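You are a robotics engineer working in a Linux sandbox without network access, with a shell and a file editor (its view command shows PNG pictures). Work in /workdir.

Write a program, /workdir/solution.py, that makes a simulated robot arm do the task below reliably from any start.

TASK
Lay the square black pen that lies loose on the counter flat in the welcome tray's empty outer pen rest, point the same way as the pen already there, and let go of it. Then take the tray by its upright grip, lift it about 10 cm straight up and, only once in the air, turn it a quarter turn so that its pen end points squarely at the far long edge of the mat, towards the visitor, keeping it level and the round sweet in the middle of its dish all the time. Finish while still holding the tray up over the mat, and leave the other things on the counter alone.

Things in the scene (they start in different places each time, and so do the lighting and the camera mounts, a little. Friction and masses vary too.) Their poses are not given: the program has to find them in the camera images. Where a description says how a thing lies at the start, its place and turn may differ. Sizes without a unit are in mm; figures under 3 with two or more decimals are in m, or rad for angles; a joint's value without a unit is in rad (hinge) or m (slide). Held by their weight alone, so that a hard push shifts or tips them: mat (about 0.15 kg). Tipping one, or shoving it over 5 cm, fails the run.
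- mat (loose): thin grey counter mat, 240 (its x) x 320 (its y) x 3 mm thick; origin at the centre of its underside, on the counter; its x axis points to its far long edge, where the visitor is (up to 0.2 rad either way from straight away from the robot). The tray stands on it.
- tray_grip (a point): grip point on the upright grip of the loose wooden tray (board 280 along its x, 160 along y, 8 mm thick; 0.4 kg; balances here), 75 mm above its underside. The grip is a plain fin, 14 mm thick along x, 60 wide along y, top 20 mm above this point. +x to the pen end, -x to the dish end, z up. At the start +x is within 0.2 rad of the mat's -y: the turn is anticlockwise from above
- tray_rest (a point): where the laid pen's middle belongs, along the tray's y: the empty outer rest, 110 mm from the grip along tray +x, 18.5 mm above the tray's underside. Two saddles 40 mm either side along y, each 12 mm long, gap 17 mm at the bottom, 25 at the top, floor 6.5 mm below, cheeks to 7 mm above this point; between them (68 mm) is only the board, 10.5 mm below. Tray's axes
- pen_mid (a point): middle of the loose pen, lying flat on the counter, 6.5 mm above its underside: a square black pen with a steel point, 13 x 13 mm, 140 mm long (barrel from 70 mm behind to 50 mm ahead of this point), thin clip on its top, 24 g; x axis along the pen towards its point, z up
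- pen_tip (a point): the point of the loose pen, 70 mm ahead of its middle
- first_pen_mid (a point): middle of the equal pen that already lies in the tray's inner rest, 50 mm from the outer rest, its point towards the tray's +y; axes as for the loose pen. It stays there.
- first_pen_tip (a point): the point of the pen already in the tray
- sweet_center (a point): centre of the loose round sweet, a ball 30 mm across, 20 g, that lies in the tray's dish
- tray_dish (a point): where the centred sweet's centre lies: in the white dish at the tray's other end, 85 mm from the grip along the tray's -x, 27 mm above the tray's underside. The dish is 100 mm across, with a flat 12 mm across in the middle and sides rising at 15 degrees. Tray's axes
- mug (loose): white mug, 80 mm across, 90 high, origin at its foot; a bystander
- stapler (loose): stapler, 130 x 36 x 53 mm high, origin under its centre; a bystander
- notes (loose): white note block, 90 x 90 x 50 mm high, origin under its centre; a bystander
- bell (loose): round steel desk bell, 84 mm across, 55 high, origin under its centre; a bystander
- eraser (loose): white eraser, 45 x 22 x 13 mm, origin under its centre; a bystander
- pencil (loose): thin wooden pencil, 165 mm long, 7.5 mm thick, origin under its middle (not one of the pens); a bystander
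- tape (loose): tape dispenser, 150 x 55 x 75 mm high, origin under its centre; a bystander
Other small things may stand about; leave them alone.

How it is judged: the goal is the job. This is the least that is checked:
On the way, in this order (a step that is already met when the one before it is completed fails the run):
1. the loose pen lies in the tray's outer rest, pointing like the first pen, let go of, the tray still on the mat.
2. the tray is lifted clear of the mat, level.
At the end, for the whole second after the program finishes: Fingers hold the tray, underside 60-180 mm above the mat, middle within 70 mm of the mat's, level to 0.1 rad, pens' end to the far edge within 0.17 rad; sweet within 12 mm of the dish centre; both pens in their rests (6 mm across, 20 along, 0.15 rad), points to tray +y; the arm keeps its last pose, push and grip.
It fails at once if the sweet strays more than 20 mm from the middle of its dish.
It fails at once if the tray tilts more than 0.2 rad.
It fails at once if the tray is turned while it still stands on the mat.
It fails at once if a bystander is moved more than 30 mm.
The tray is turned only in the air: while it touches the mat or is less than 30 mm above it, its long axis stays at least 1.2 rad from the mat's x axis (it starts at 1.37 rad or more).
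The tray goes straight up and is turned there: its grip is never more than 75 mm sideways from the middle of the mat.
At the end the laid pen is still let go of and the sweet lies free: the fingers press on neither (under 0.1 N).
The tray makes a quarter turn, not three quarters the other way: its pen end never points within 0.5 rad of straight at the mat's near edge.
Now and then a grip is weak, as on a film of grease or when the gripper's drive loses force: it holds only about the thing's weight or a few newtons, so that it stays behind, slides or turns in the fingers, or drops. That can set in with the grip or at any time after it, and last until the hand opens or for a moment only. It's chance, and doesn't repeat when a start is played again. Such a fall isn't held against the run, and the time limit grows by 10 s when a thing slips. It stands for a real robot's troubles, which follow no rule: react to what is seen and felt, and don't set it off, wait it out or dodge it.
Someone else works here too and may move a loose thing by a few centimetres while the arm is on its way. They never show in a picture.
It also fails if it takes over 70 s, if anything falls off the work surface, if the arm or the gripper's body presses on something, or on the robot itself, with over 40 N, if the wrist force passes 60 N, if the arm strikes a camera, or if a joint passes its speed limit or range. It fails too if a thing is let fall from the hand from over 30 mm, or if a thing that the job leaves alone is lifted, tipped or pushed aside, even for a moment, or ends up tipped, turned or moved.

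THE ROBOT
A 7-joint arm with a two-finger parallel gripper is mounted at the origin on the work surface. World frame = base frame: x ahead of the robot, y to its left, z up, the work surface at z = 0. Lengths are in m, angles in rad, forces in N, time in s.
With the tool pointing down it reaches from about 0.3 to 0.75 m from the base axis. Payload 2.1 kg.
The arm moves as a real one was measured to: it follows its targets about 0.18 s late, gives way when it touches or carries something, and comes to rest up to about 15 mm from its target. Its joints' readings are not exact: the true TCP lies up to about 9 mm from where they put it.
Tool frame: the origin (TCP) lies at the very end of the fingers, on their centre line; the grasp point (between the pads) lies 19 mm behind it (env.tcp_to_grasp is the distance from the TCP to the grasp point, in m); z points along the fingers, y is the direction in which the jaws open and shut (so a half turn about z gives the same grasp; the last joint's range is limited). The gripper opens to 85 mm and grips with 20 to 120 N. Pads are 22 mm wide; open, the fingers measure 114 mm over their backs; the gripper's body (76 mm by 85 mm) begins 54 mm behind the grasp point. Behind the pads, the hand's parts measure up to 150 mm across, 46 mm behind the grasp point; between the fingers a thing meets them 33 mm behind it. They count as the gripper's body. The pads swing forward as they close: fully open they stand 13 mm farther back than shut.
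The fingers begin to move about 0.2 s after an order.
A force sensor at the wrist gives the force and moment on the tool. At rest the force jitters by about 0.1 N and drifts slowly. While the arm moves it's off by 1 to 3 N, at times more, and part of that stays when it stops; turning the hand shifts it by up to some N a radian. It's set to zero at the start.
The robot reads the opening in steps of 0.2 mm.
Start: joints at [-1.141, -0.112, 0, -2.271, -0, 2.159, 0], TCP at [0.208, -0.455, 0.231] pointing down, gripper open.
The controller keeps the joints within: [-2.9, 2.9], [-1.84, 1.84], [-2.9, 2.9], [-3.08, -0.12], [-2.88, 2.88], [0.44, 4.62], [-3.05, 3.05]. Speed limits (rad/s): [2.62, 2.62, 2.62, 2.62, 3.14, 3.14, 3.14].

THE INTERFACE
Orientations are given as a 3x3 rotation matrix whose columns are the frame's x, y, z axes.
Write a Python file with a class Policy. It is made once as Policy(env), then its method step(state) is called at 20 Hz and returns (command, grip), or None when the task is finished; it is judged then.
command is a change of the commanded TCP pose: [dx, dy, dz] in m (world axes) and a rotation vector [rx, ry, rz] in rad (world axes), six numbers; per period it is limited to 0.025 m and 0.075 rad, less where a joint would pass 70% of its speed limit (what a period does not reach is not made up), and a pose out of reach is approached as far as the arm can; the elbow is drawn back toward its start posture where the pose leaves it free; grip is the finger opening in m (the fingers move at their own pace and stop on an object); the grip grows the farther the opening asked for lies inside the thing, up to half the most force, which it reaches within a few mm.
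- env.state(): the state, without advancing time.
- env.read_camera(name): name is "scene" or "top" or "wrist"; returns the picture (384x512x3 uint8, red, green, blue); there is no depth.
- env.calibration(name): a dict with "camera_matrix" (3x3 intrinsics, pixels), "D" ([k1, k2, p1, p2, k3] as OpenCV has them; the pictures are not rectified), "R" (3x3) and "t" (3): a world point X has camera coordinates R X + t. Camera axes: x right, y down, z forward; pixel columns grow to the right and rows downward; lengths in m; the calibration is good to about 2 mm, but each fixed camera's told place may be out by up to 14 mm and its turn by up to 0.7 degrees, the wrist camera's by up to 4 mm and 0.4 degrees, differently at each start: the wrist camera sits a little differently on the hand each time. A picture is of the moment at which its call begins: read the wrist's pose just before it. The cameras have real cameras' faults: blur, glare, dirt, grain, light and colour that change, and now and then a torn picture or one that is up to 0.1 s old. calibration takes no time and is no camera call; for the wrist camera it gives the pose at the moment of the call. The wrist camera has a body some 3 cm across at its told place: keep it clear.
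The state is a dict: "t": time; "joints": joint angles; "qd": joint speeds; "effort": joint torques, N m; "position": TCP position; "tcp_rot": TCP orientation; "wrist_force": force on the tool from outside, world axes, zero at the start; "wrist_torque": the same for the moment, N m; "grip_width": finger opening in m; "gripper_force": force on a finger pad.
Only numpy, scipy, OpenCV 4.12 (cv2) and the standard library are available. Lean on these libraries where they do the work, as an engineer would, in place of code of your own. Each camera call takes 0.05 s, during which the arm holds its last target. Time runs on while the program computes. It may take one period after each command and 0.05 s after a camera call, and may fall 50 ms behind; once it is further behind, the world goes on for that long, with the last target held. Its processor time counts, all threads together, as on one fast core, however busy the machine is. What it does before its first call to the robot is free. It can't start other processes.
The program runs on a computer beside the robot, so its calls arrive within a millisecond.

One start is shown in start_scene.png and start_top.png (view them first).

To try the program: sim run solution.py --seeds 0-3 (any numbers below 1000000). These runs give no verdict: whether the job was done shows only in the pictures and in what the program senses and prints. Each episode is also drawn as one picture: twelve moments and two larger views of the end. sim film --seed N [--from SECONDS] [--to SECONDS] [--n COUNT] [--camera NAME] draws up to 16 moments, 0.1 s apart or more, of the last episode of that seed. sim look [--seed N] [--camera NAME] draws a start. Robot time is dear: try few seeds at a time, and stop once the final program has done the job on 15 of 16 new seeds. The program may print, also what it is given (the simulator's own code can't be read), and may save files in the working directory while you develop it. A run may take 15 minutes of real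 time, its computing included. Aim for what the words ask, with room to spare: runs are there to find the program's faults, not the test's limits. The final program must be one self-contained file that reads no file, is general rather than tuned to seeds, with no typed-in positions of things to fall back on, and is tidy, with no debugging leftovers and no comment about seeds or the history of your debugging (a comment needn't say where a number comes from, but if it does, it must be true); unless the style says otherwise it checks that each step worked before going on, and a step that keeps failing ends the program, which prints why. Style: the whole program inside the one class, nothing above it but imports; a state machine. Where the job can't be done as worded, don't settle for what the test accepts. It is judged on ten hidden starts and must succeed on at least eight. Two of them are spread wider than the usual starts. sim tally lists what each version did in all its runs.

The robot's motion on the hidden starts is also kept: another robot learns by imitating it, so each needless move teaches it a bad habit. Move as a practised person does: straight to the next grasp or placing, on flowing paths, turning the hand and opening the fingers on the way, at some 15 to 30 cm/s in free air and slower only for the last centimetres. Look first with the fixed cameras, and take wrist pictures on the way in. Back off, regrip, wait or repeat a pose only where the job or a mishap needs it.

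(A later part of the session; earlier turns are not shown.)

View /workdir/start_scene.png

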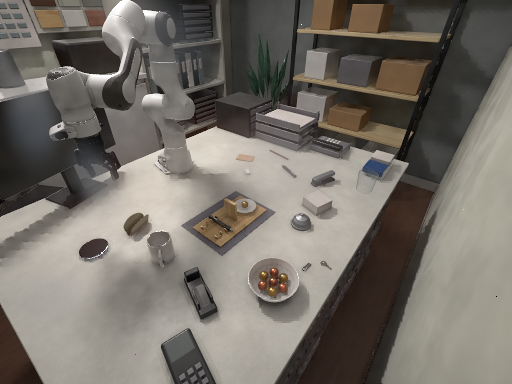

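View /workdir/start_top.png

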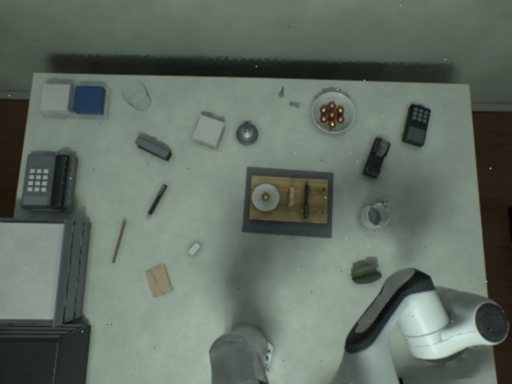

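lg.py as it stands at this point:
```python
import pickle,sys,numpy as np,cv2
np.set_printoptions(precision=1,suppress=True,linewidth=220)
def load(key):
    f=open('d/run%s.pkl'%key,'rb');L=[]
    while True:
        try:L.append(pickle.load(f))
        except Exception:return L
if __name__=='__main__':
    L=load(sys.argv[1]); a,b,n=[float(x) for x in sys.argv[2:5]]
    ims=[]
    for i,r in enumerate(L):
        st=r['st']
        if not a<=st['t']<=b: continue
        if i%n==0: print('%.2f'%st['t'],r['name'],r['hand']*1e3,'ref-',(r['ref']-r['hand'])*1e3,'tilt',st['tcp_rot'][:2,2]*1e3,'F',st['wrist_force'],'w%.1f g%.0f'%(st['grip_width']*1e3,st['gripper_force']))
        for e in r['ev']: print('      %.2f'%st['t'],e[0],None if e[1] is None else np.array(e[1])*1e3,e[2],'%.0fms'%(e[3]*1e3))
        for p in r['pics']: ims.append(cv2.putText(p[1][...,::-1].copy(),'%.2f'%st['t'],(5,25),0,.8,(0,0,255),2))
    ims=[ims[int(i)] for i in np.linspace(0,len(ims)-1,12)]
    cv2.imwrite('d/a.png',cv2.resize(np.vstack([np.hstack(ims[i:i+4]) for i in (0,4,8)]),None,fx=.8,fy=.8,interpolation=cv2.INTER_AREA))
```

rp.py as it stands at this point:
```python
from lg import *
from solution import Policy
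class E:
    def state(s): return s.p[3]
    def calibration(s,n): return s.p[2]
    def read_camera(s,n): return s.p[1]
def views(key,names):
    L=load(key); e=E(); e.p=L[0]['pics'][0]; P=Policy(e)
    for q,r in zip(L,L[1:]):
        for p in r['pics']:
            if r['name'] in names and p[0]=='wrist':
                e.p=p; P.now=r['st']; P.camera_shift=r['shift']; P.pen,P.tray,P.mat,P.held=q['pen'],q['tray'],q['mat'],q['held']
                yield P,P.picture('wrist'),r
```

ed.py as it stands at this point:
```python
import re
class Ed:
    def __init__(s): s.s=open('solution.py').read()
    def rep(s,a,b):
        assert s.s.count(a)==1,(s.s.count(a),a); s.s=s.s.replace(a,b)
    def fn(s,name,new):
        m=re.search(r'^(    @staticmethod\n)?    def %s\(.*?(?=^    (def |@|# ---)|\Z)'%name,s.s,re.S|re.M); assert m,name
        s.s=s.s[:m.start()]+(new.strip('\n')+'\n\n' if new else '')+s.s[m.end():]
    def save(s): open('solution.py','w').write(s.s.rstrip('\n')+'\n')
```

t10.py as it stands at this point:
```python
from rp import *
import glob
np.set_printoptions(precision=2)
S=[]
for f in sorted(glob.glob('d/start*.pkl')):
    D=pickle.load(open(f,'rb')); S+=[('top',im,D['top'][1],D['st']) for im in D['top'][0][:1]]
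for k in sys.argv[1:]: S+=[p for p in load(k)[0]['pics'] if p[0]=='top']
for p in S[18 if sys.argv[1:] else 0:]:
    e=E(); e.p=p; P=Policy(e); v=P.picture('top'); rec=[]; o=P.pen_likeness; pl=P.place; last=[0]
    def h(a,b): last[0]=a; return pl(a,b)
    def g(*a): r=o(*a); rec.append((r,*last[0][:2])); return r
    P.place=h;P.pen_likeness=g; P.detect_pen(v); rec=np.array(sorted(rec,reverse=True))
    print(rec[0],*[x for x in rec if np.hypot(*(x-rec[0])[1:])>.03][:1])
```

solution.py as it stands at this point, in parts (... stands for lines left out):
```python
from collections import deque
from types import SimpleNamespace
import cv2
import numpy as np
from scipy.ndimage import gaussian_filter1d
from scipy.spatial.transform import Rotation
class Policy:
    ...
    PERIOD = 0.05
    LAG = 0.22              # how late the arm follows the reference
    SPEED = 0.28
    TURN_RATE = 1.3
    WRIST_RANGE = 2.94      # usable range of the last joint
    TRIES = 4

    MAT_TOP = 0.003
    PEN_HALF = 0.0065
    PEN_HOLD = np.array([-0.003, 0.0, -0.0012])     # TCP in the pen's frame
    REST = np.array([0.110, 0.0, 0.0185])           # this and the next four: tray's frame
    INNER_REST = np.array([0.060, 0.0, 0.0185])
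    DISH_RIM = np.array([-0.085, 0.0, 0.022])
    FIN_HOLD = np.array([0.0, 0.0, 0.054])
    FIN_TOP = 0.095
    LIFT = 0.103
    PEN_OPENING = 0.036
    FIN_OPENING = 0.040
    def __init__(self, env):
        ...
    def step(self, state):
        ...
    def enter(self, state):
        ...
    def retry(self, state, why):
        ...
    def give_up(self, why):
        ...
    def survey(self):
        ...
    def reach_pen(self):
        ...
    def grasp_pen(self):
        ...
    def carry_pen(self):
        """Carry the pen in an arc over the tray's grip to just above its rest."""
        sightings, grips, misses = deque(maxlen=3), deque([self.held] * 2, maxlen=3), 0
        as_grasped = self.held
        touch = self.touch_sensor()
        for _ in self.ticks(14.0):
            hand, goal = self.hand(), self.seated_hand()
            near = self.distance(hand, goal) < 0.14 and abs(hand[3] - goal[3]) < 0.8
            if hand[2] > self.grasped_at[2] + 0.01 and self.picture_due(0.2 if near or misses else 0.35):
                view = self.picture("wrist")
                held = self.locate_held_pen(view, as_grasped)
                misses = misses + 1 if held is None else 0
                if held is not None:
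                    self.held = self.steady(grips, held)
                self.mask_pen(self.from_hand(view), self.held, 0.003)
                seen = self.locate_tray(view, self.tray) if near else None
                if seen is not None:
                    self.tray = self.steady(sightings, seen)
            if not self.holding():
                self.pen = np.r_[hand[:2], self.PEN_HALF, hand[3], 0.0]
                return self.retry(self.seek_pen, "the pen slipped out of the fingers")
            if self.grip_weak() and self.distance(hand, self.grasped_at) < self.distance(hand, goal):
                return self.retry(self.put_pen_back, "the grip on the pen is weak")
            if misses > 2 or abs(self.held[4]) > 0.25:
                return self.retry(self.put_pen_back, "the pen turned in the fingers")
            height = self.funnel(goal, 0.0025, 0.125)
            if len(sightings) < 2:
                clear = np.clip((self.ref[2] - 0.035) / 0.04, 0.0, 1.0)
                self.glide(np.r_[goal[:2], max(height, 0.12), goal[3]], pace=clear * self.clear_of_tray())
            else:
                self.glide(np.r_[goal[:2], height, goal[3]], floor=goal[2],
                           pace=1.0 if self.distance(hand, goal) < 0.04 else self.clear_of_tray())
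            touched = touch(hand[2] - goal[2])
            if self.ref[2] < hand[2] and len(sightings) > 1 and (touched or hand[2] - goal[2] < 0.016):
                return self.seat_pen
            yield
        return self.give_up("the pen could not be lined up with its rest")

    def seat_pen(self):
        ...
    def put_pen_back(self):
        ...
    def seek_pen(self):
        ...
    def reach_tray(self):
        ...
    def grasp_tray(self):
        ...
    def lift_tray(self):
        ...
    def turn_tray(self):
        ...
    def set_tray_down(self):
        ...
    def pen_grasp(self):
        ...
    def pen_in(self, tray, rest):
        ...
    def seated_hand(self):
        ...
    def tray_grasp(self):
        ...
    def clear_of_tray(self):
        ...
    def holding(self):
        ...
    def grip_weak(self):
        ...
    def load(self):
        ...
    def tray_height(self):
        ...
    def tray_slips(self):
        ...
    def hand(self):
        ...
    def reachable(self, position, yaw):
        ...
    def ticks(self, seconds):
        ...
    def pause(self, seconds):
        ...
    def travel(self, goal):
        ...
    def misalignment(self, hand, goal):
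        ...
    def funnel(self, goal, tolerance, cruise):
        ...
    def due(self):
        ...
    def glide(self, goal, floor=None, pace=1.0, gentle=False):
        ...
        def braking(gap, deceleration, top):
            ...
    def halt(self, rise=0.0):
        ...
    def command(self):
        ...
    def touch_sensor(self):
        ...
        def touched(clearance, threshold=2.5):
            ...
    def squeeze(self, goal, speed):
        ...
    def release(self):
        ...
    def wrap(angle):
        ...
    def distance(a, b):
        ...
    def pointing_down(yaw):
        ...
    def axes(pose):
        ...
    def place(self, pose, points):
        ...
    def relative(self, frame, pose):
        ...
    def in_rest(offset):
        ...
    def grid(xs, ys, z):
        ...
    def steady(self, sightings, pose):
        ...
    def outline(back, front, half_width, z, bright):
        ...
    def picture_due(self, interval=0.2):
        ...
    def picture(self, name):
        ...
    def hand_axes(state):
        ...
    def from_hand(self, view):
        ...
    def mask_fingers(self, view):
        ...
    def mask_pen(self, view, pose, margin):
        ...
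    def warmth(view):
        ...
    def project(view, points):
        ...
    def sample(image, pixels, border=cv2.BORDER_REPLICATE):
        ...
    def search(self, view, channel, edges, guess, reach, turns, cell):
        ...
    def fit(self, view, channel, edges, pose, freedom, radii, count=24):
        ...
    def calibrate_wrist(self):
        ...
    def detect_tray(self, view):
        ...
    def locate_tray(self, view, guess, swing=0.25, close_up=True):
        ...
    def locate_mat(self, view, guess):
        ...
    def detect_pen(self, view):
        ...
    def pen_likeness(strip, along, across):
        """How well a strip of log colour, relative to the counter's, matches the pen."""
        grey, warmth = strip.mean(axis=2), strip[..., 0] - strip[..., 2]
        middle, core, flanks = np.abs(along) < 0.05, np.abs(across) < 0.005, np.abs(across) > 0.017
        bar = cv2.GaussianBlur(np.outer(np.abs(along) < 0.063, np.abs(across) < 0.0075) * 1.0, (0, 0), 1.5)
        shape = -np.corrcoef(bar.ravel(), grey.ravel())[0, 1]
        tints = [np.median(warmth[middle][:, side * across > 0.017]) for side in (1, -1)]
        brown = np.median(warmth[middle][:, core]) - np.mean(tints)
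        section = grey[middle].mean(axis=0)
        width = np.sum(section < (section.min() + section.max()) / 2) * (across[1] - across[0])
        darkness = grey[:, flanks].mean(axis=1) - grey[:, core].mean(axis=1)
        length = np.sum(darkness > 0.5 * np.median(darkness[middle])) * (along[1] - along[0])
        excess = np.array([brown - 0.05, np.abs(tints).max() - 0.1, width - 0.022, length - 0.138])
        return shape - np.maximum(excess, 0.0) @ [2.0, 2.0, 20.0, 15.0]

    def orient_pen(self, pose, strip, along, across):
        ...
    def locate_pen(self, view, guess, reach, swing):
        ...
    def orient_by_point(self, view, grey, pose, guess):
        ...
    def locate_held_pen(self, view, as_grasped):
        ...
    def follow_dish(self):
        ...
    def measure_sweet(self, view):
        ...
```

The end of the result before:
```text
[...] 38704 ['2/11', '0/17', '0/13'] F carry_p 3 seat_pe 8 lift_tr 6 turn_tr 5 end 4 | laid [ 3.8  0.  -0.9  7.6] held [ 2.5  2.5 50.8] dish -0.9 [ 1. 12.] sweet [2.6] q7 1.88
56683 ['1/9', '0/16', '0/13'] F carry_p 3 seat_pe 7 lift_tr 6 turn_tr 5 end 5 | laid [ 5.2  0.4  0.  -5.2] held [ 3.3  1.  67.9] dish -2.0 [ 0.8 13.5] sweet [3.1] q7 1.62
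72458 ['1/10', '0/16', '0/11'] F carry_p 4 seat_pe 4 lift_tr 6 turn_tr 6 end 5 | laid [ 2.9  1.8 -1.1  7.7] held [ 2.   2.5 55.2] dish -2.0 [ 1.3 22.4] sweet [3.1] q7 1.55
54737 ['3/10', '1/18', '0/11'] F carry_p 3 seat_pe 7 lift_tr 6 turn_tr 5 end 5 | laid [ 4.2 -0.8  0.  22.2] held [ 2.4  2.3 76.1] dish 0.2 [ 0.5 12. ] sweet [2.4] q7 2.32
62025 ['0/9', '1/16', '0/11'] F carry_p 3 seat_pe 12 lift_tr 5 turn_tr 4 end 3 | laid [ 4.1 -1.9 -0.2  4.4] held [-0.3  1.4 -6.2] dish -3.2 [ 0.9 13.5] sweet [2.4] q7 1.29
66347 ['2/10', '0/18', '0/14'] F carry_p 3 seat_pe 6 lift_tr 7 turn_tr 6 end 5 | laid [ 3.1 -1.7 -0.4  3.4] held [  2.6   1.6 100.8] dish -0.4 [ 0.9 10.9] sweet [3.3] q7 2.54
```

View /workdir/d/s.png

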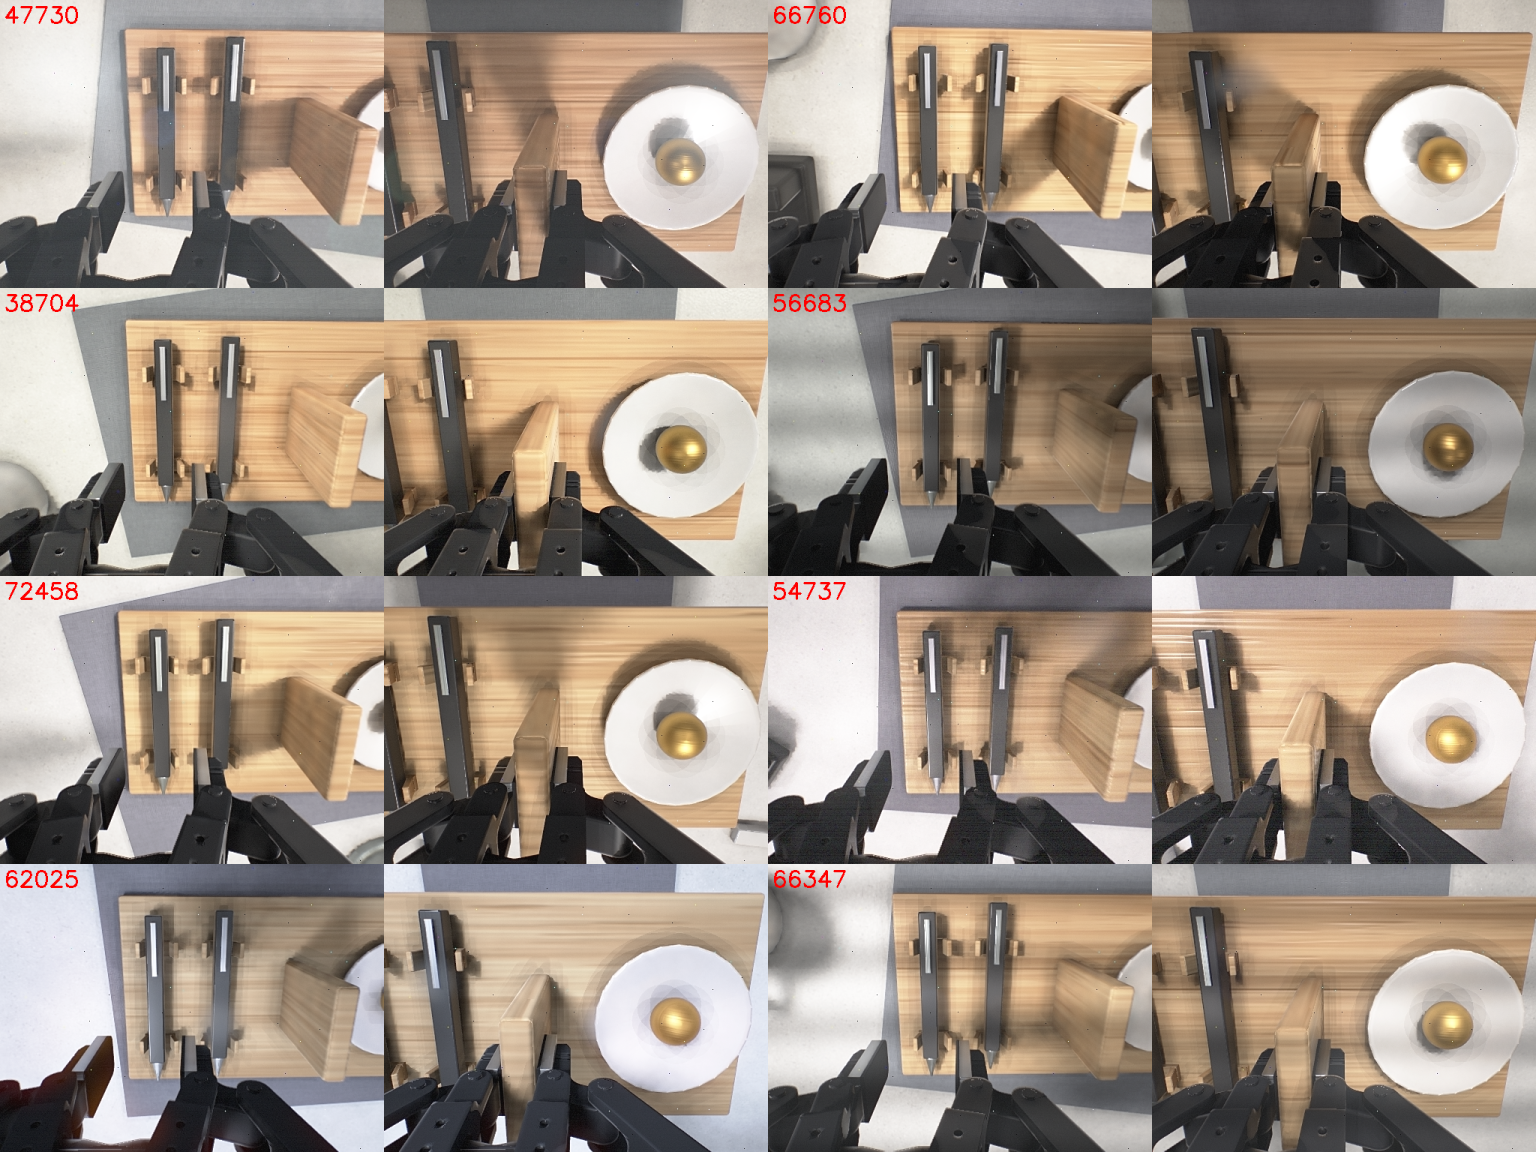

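```bash
cd /workdir; for k in 47730 66347; do python3 lg.py $k 5 9.5 1000 | grep held | cut -c1-110; done; python3 lg.py 62025 7.7 8.9 1 | grep -v locate| cut -c1-140; cat > t11.py <<'E'
from rp import *
import glob
np.set_printoptions(precision=2,linewidth=250)
F=sorted(glob.glob('d/start*.pkl'))
for i in (8,12,15,16):
    D=pickle.load(open(F[i],'rb')); e=E(); e.p=('top',D['top'][0][0],D['top'][1],D['st']); P=Policy(e); v=P.picture('top'); rec=[]; o=P.pen_likeness; pl=P.place; last=[0]
    def h(a,b): last[0]=a; return pl(a,b)
    def g(s,al,ac): r=o(s,al,ac); gr=s.mean(2); rec.append((r,*last[0][:2],*(gr[abs(al)<.05].mean(0)[::2]-np.median(gr[abs(al)>.085])))); return r
    P.place=h;P.pen_likeness=g; P.detect_pen(v); rec=np.array(sorted(rec,reverse=True))
    print(rec[0]);print([x for x in rec if np.hypot(*(x-rec[0])[1:3])>.03][0])
E
python3 t11.py
```

```text
      6.20 locate_held_pen [ 1.9  2.   1.5 -3.7 78.4] [0.9 0.9 1.  1.  1.  0.  1. ] 8ms
      6.55 locate_held_pen [ 1.8  1.9  1.5 -6.7 88.7] [0.9 0.9 1.  1.  1.  0.  1. ] 8ms
      6.90 locate_held_pen [  1.5   1.9   1.5  -8.7 102. ] [0.9 0.9 1.  1.  1.  0.  1. ] 8ms
      7.25 locate_held_pen [  1.4   1.9   1.5  -7.2 100.3] [0.5 0.9 1.  1.  1.  0.  1. ] 6ms
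      7.60 locate_held_pen [  0.8   1.9   1.5 -11.4 132.6] [0.7 0.9 1.  1.  1.  0.  1. ] 11ms
      7.80 locate_held_pen [  0.9   1.9   1.5 -13.1 135.1] [0.8 0.9 0.8 1.  1.  0.  1. ] 12ms
      8.00 locate_held_pen [  0.6   1.8   1.5 -14.8 142.9] [0.8 0.9 1.  1.  1.  0.  1. ] 7ms
      8.20 locate_held_pen [  0.5   1.7   1.5 -16.7 147.8] [0.9 0.9 1.  1.  1.  0.  1. ] 8ms
      8.40 locate_held_pen [  0.6   1.8   1.5 -15.8 142. ] [0.9 0.9 1.  1.  1.  0.  1. ] 7ms
      8.60 locate_held_pen [  0.5   1.8   1.5 -16.7 145.9] [0.9 0.9 1.  1.  1.  0.  1. ] 8ms
      8.80 locate_held_pen [  0.6   1.8   1.5 -16.1 143.9] [0.9 0.9 1.  1.  1.  0.  1. ] 8ms
      5.60 locate_held_pen [ 3.7 -0.4  1.6 -4.  53.5] [0.9 0.9 1.  0.8 1.  0.  1. ] 8ms
      5.95 locate_held_pen [ 3.7 -0.4  1.6 -4.5 52.4] [0.8 0.9 1.  1.  1.  0.  1. ] 8ms
      6.30 locate_held_pen [ 3.3 -0.5  1.6 -7.4 68.4] [0.9 0.9 1.  0.9 1.  0.  1. ] 8ms
      6.65 locate_held_pen [ 3.  -0.5  1.6 -8.5 86.3] [0.9 0.9 1.  1.  1.  0.  1. ] 7ms
      7.00 locate_held_pen [  2.6  -0.5   1.6  -9.5 104.2] [0.9 0.9 1.  1.  1.  0.  1. ] 8ms
      7.35 locate_held_pen [  2.   -0.3   1.6  -9.9 129.3] [0.9 0.8 0.6 1.  1.  0.  1. ] 11ms
      7.70 locate_held_pen [  2.2  -0.3   1.6 -10.8 121.4] [0.8 0.6 1.  1.  1.  0.7 1. ] 7ms
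      7.90 locate_held_pen [  2.2  -0.2   1.6 -11.  124.4] [0.9 0.8 1.  1.  1.  0.7 1. ] 8ms
      8.10 locate_held_pen [  2.6  -0.4   1.6 -10.5 103.4] [0.4 0.9 1.  1.  1.  0.  1. ] 9ms
      8.30 locate_held_pen [  2.4  -0.3   1.6 -11.6 111.3] [0.7 0.8 1.  1.  1.  1.  1. ] 8ms
      8.50 locate_held_pen [  2.7  -0.4   1.6 -12.   99.1] [0.8 0.9 0.7 1.  1.  0.3 1. ] 4ms
      8.70 locate_held_pen [  2.6  -0.3   1.6 -12.2 101.7] [0.9 0.9 0.6 0.9 1.  0.  1. ] 7ms
      8.90 locate_held_pen [  2.6  -0.3   1.6 -11.5 100.8] [0.9 0.9 1.  1.  1.  1.  1. ] 7ms
      9.10 locate_held_pen [  2.6  -0.3   1.6 -11.5 103.4] [0.9 0.7 1.  1.  1.  1.  1. ] 4ms
7.75 carry_pen [ 614.7  -74.9   94.8 -239.2] ref- [  2.2  -2.4 -45.5   0.6] tilt [-8.1 -6. ] F [-0.1 -0.2 -0. ] w10.6 g59
7.80 carry_pen [ 615.1  -76.4   85.9 -238.8] ref- [  1.9  -1.  -41.7   0.2] tilt [-8.4 -5.9] F [-0.3 -0.3 -0.2] w10.6 g59
7.85 carry_pen [ 615.5  -77.3   77.3 -238.4] ref- [  1.5  -0.1 -37.4  -0.2] tilt [-8.3 -5.5] F [ 0.3 -1.4  1. ] w10.6 g59
7.95 carry_pen [ 616.6  -77.9   60.4 -237.6] ref- [ -0.1   0.4 -27.4  -1. ] tilt [-5.8 -3.9] F [-0.1 -0.5 -1. ] w10.6 g59
8.00 carry_pen [ 616.6  -77.9   53.1 -237.4] ref- [ -0.2   0.4 -22.1  -1.2] tilt [-5.8 -3.5] F [-0.5  0.4 -0.5] w10.6 g59
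8.05 carry_pen [ 616.7  -77.7   46.9 -237.2] ref- [ -0.2   0.2 -17.5  -1.4] tilt [-5.6 -3. ] F [-0.6  0.2  0.1] w10.6 g59
8.15 seat_pen [ 616.9  -77.2   37.3 -237.1] ref- [ -1.5   0.9 -13.   -2.2] tilt [-4.1 -2.1] F [-0.6  0.2 -0.2] w10.6 g59
8.20 seat_pen [ 617.  -77.   34. -237.] ref- [ -1.6   0.7 -11.   -2.4] tilt [-3.6 -1.9] F [-0.3  0.2 -0.2] w10.6 g59
8.25 seat_pen [ 617.1  -76.8   31.6 -237. ] ref- [-1.8  0.6 -9.8 -2.4] tilt [-2.8 -1.5] F [-0.3  0.7  0.2] w10.6 g60
8.30 seat_pen [ 617.5  -76.2   29.9 -236.9] ref- [-2.2  0.  -9.3 -2.5] tilt [-1.3 -0.6] F [-0.4  0.5  0. ] w10.6 g59
8.35 seat_pen [ 617.8  -75.9   28.3 -236.6] ref- [-2.5 -0.3 -9.  -2.8] tilt [-0.2 -0.1] F [-0.5  0.7  0.2] w10.6 g59
8.40 seat_pen [ 617.9  -75.5   26.9 -236.3] ref- [-2.7 -0.7 -8.9 -3.1] tilt [0.6 0.5] F [-0.2  0.6  0.4] w10.6 g59
8.45 seat_pen [ 618.1  -75.3   26.  -236.2] ref- [-2.8 -0.9  0.  -3.2] tilt [1.3 1. ] F [-4.3  0.4 11.3] w10.6 g61
8.50 seat_pen [ 618.3  -75.3   26.  -236.5] ref- [-3.  -0.9 -0.1 -3. ] tilt [2.2 1.5] F [-2.   0.9  6.1] w10.6 g60
8.55 seat_pen [ 618.4  -75.3   26.  -236.8] ref- [-3.1 -0.8 -0.1 -2.6] tilt [2.4 2. ] F [-1.2  0.6  4.4] w10.6 g60
8.60 seat_pen [ 618.4  -75.3   26.1 -237. ] ref- [-3.1 -0.8 -0.2 -2.4] tilt [2.6 2.5] F [-0.5  0.8  2.2] w10.6 g60
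8.65 seat_pen [ 618.4  -75.3   26.1 -237.2] ref- [-3.2 -0.9 -0.2 -2.2] tilt [2.7 3. ] F [-0.6  0.5  2.5] w10.6 g60
8.70 seat_pen [ 618.4  -75.4   26.1 -237.6] ref- [-3.1 -0.8 -0.1 -1.8] tilt [2.8 3.5] F [-0.5  0.1  0. ] w16.6 g0
8.75 reach_tray [ 618.4  -75.5   26.1 -238. ] ref- [-3.1 -0.7  1.9 -1.4] tilt [2.8 4. ] F [-0.2  0.   0.6] w23.9 g0
8.80 reach_tray [ 618.3  -75.6   26.1 -238.6] ref- [-3.1 -0.5  5.9 -0.8] tilt [2.8 4.5] F [-0.1 -0.1  0.4] w31.3 g0
8.85 reach_tray [ 618.3  -75.8   26.1 -239. ] ref- [-3.1 -0.3 11.9 -0.4] tilt [2.9 4.9] F [-0.3  0.   0.2] w35.8 g0
8.90 reach_tray [ 618.3  -76.    26.1 -239.4] ref- [-3.  -0.2 19.9  0. ] tilt [2.9 5. ] F [-0.2  0.1  0.3] w36.0 g0
[ 0.9   0.49  0.34 -0.02 -0.06 -0.11 -0.17 -0.3  -0.6  -0.92 -0.95 -0.8  -0.55 -0.3  -0.18 -0.13 -0.09 -0.07]
[ 0.78  0.67  0.32 -0.41 -0.41 -0.4  -0.41 -0.43 -0.52 -0.75 -0.96 -0.84 -0.52 -0.3  -0.2  -0.15 -0.1  -0.07]
[ 0.94  0.48  0.38  0.   -0.02 -0.06 -0.09 -0.14 -0.33 -0.67 -0.81 -0.68 -0.41 -0.17 -0.08 -0.05 -0.02  0.01]
[ 0.87  0.7   0.37 -0.41 -0.39 -0.37 -0.38 -0.48 -0.67 -0.99 -1.29 -0.99 -0.5  -0.26 -0.15 -0.08 -0.03 -0.  ]
[ 0.89  0.48  0.39 -0.01 -0.05 -0.09 -0.14 -0.31 -0.66 -0.87 -0.79 -0.64 -0.42 -0.24 -0.12 -0.07 -0.03 -0.01]
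[ 0.87  0.72  0.42 -0.06 -0.1  -0.16 -0.25 -0.45 -0.93 -1.56 -1.66 -1.23 -0.86 -0.65 -0.54 -0.51 -0.52 -0.53]
[ 0.96  0.49  0.36  0.   -0.03 -0.05 -0.08 -0.15 -0.37 -0.75 -0.95 -0.78 -0.4  -0.18 -0.1  -0.07 -0.03 -0.01]
[ 0.86  0.68  0.32  0.06  0.02 -0.03 -0.08 -0.2  -0.51 -0.95 -1.04 -0.72 -0.44 -0.32 -0.27 -0.26 -0.26 -0.26]
```

```bash
cd /workdir; cat > e4.py <<'E'
from ed import Ed
e=Ed()
e.rep('''        excess = np.array([brown - 0.05, np.abs(tints).max() - 0.1, width - 0.022, length - 0.138])
        return shape - np.maximum(excess, 0.0) @ [2.0, 2.0, 20.0, 15.0]
''','''        lopsided = abs(section[across > 0.019].mean() - section[across < -0.019].mean())
        excess = np.array([brown - 0.05, np.abs(tints).max() - 0.1, width - 0.022, length - 0.138, lopsided - 0.1])
        return shape - np.maximum(excess, 0.0) @ [2.0, 2.0, 20.0, 15.0, 0.8]
''')
e.rep("-0.003, 0.0, -0.0012","-0.001, 0.0, -0.0012")
e.rep("abs(self.held[4]) > 0.25","abs(self.held[4]) > 0.3")
e.save()
E
python3 e4.py; python3 t10.py | paste - - -; python3 mkdev.py; cat > fault_tail.py <<'E'
Logged=Policy
class Policy(Logged):
    # key -> (state, delay, kind, duration)
    PLAN={'47730':('carry_pen',.8,'open',.35),'66760':('carry_pen',2.3,'open',.35),'38704':('carry_pen',0,'weak',0),
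          '56683':('carry_pen',1.1,'weak',0),'72458':('turn_tray',1.2,'weak',0),'54737':('turn_tray',1.2,'open',.35)}
    t0=None; over=False
    def step(s,st):
        name,delay,kind,dur=s.PLAN[s.key]
        if s.t0 is None and s.name==name: s.t0=st['t']+delay
        on=s.t0 is not None and st['t']>=s.t0
        if on and st['grip_width']>.02: s.over=True
        if on and kind=='weak' and not s.over: st=dict(st,gripper_force=5.)
        r=super().step(st)
        if r is not None and on and kind=='open' and st['t']<s.t0+dur: r=(r[0],.018)
        return r
E
cat dev.py fault_tail.py > fault.py; sim run fault.py --seeds 9-14 | tee o.txt; python3 sm.py $(grep KEY o.txt | awk '{print $2}')
```

View /workdir/d/s.png

```text
[0.93 0.48 0.37] [0.62 0.72 0.39]	[0.88 0.42 0.26] [ 0.44  0.59 -0.05]	[0.93 0.6  0.32] [ 0.46  0.79 -0.36]
[0.92 0.4  0.38] [0.69 0.67 0.14]	[0.93 0.64 0.28] [ 0.52  0.8  -0.39]	[0.96 0.48 0.43] [0.51 0.34 0.5 ]
[0.97 0.59 0.17] [0.49 0.41 0.5 ]	[0.97 0.6  0.33] [0.59 0.45 0.09]	[0.9  0.49 0.34] [0.62 0.67 0.32]
[0.91 0.46 0.31] [0.72 0.68 0.37]	[0.88 0.45 0.29] [ 0.66  0.47 -0.06]	[0.96 0.52 0.34] [0.66 0.71 0.12]
[0.94 0.48 0.38] [0.66 0.7  0.37]	[0.91 0.5  0.36] [0.58 0.65 0.09]	[0.94 0.56 0.24] [0.75 0.71 0.41]
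[0.89 0.48 0.39] [0.62 0.72 0.42]	[0.96 0.49 0.36] [0.72 0.68 0.32]	[0.95 0.51 0.29] [0.67 0.35 0.47]
seed 9: ran (33.92 s, 0.22 s of it while the program computed)
  peaks (forces smoothed over 0.04 s; joint_speed as a share of its limit): {'wrist_N': 5.29, 'joint_speed': 0.41}; upsets: ['pen was moved 22 mm at 3.4 s']
  printed:
    KEY 47730
    7.0 s: the grip on the pen is weak; trying again
    11.2 s: the pen is not under the hand; trying again
    19.0 s: the fingers did not close on the pen; trying again
    32.6 s: done
    survey@0.0 reach_pen@0.0 grasp_pen@5.2 carry_pen@5.8 put_pen_back@7.0 seek_pen@7.7 survey@11.2 reach_pen@11.2 grasp_pen@18.3 seek_pen@19.0 reach_pen@20.3 grasp_pen@22.4 carry_pen@22.9 seat_pen@25.4 reach_tray@26.0 grasp_tray@28.2 lift_tray@28.9 turn_tray@30.1 end@32.6
seed 10: ran (27.37 s, 0.42 s of it while the program computed)
  peaks (forces smoothed over 0.04 s; joint_speed as a share of its limit): {'wrist_N': 26.38, 'joint_speed': 0.39}
  printed:
    KEY 66760
    8.0 s: the pen slipped out of the fingers; trying again
    11.0 s: the pen is not under the hand; trying again
    15.1 s: the fingers met something above the pen; trying again
    18.1 s: the fingers met something above the pen; trying again
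    22.1 s: the fingers met something above the pen; trying again
    26.1 s: giving up: the fingers met something above the pen
    survey@0.0 reach_pen@0.0 grasp_pen@4.5 carry_pen@5.0 seek_pen@8.0 survey@11.0 reach_pen@11.0 seek_pen@15.1 reach_pen@15.9 seek_pen@18.1 reach_pen@19.0 seek_pen@22.1 reach_pen@22.9 end@26.1
seed 11: ran (23.15 s)
  peaks (forces smoothed over 0.04 s; joint_speed as a share of its limit): {'wrist_N': 7.83, 'joint_speed': 0.38}
  printed:
    KEY 38704
    5.2 s: the grip on the pen is weak; trying again
    14.8 s: the tray slipped; trying again
    21.8 s: done
    survey@0.0 reach_pen@0.0 grasp_pen@4.5 carry_pen@5.0 put_pen_back@5.2 reach_pen@6.3 grasp_pen@6.3 carry_pen@6.8 seat_pen@10.4 reach_tray@11.1 grasp_tray@13.3 lift_tray@14.1 set_tray_down@14.8 reach_tray@16.6 grasp_tray@17.2 lift_tray@17.9 turn_tray@19.1 end@21.8
seed 12: ran (19.5 s)
  peaks (forces smoothed over 0.04 s; joint_speed as a share of its limit): {'wrist_N': 7.04, 'joint_speed': 0.37}
  printed:
    KEY 56683
    5.5 s: the grip on the pen is weak; trying again
    18.1 s: done
    survey@0.0 reach_pen@0.0 grasp_pen@4.7 carry_pen@5.2 put_pen_back@5.5 reach_pen@6.7 grasp_pen@6.7 carry_pen@7.2 seat_pen@10.9 reach_tray@11.4 grasp_tray@13.5 lift_tray@14.2 turn_tray@15.3 end@18.1
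seed 13: ran (24.75 s)
  peaks (forces smoothed over 0.04 s; joint_speed as a share of its limit): {'wrist_N': 8.7, 'joint_speed': 0.38}; upsets: ['pen was moved 32 mm at 2.9 s']
  printed:
    KEY 72458
    14.2 s: the tray slipped; trying again
    23.4 s: done
    survey@0.0 reach_pen@0.0 grasp_pen@4.6 carry_pen@5.2 seat_pen@8.2 reach_tray@8.8 grasp_tray@10.9 lift_tray@11.7 turn_tray@12.8 set_tray_down@14.2 reach_tray@18.6 grasp_tray@18.6 lift_tray@19.3 turn_tray@20.4 end@23.4
seed 14: ran (29.07 s, 0.12 s of it while the program computed)
  peaks (forces smoothed over 0.04 s; joint_speed as a share of its limit): {'wrist_N': 15.81, 'joint_speed': 0.56}
  printed:
    KEY 54737
    14.6 s: the tray slipped; trying again
    16.1 s: the pen does not lie in its rest; trying again
    27.7 s: done
    survey@0.0 reach_pen@0.0 grasp_pen@4.3 carry_pen@4.9 seat_pen@8.0 reach_tray@8.7 grasp_tray@11.2 lift_tray@11.8 turn_tray@13.0 set_tray_down@14.6 reach_tray@15.3 seek_pen@16.1 reach_pen@17.1 grasp_pen@18.8 carry_pen@19.3 seat_pen@21.1 reach_tray@21.7 grasp_tray@24.4 lift_tray@25.1 turn_tray@26.2 end@27.7
seed 9 drawn, picture: /workdir/pics/film_47_9.png
seed 10 drawn, picture: /workdir/pics/film_47_10.png
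seed 11 drawn, picture: /workdir/pics/film_47_11.png
seed 12 drawn, picture: /workdir/pics/film_47_12.png
seed 13 drawn, picture: /workdir/pics/film_47_13.png
seed 14 drawn, picture: /workdir/pics/film_47_14.png
6 run
47730 ['4/51', '0/17', '0/12'] F grasp_p 3 carry_p 3 lift_tr 5 turn_tr 5 end 4 | laid [  2.3   0.7   0.7 -11.2] held [ -1.6   1.5 139.6] dish -0.5 [ 1.1 14.5] sweet [2.6] q7 2.06
66760 ['26/62', '0/6', '2/10'] F reach_p 3 seek_pe 19 end 13 | laid None held [-1.9  1.  -0.8] dish   sweet [] q7 2.82
38704 ['2/12', '0/20', '0/13'] F seat_pe 5 lift_tr 6 set_tra 5 turn_tr 5 end 4 | laid [ 3.6  0.4 -0.8  5.4] held [ 0.3  1.4 56.8] dish -1.0 [ 7.3 17.7] sweet [3.2] q7 1.87
56683 ['1/10', '0/16', '0/13'] F grasp_p 5 carry_p 3 seat_pe 5 lift_tr 6 turn_tr 5 end 5 | laid [ 4.4  0.   0.1 -5.6] held [0.1 0.1 0.5] dish -0.8 [ 0.9 13.6] sweet [2.4] q7 1.62
72458 ['1/10', '0/17', '0/11'] F carry_p 4 seat_pe 15 lift_tr 6 turn_tr 6 set_tra 6 end 5 | laid [ 3.   1.9 -0.5  7.4] held [ 0.2  2.6 57.4] dish -1.8 [ 4.8 33.9] sweet [2.9] q7 1.55
54737 ['4/25', '1/42', '0/19'] F grasp_p 8 carry_p 9 seat_pe 6 grasp_t 3 lift_tr 7 turn_tr 5 end 5 | laid [-0.3 -1.3 -0.1 -4.5] held [ 0.5 -5.9 88.4] dish 0.1 [ 3.6 39.3] sweet [2.2] q7 2.32
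```

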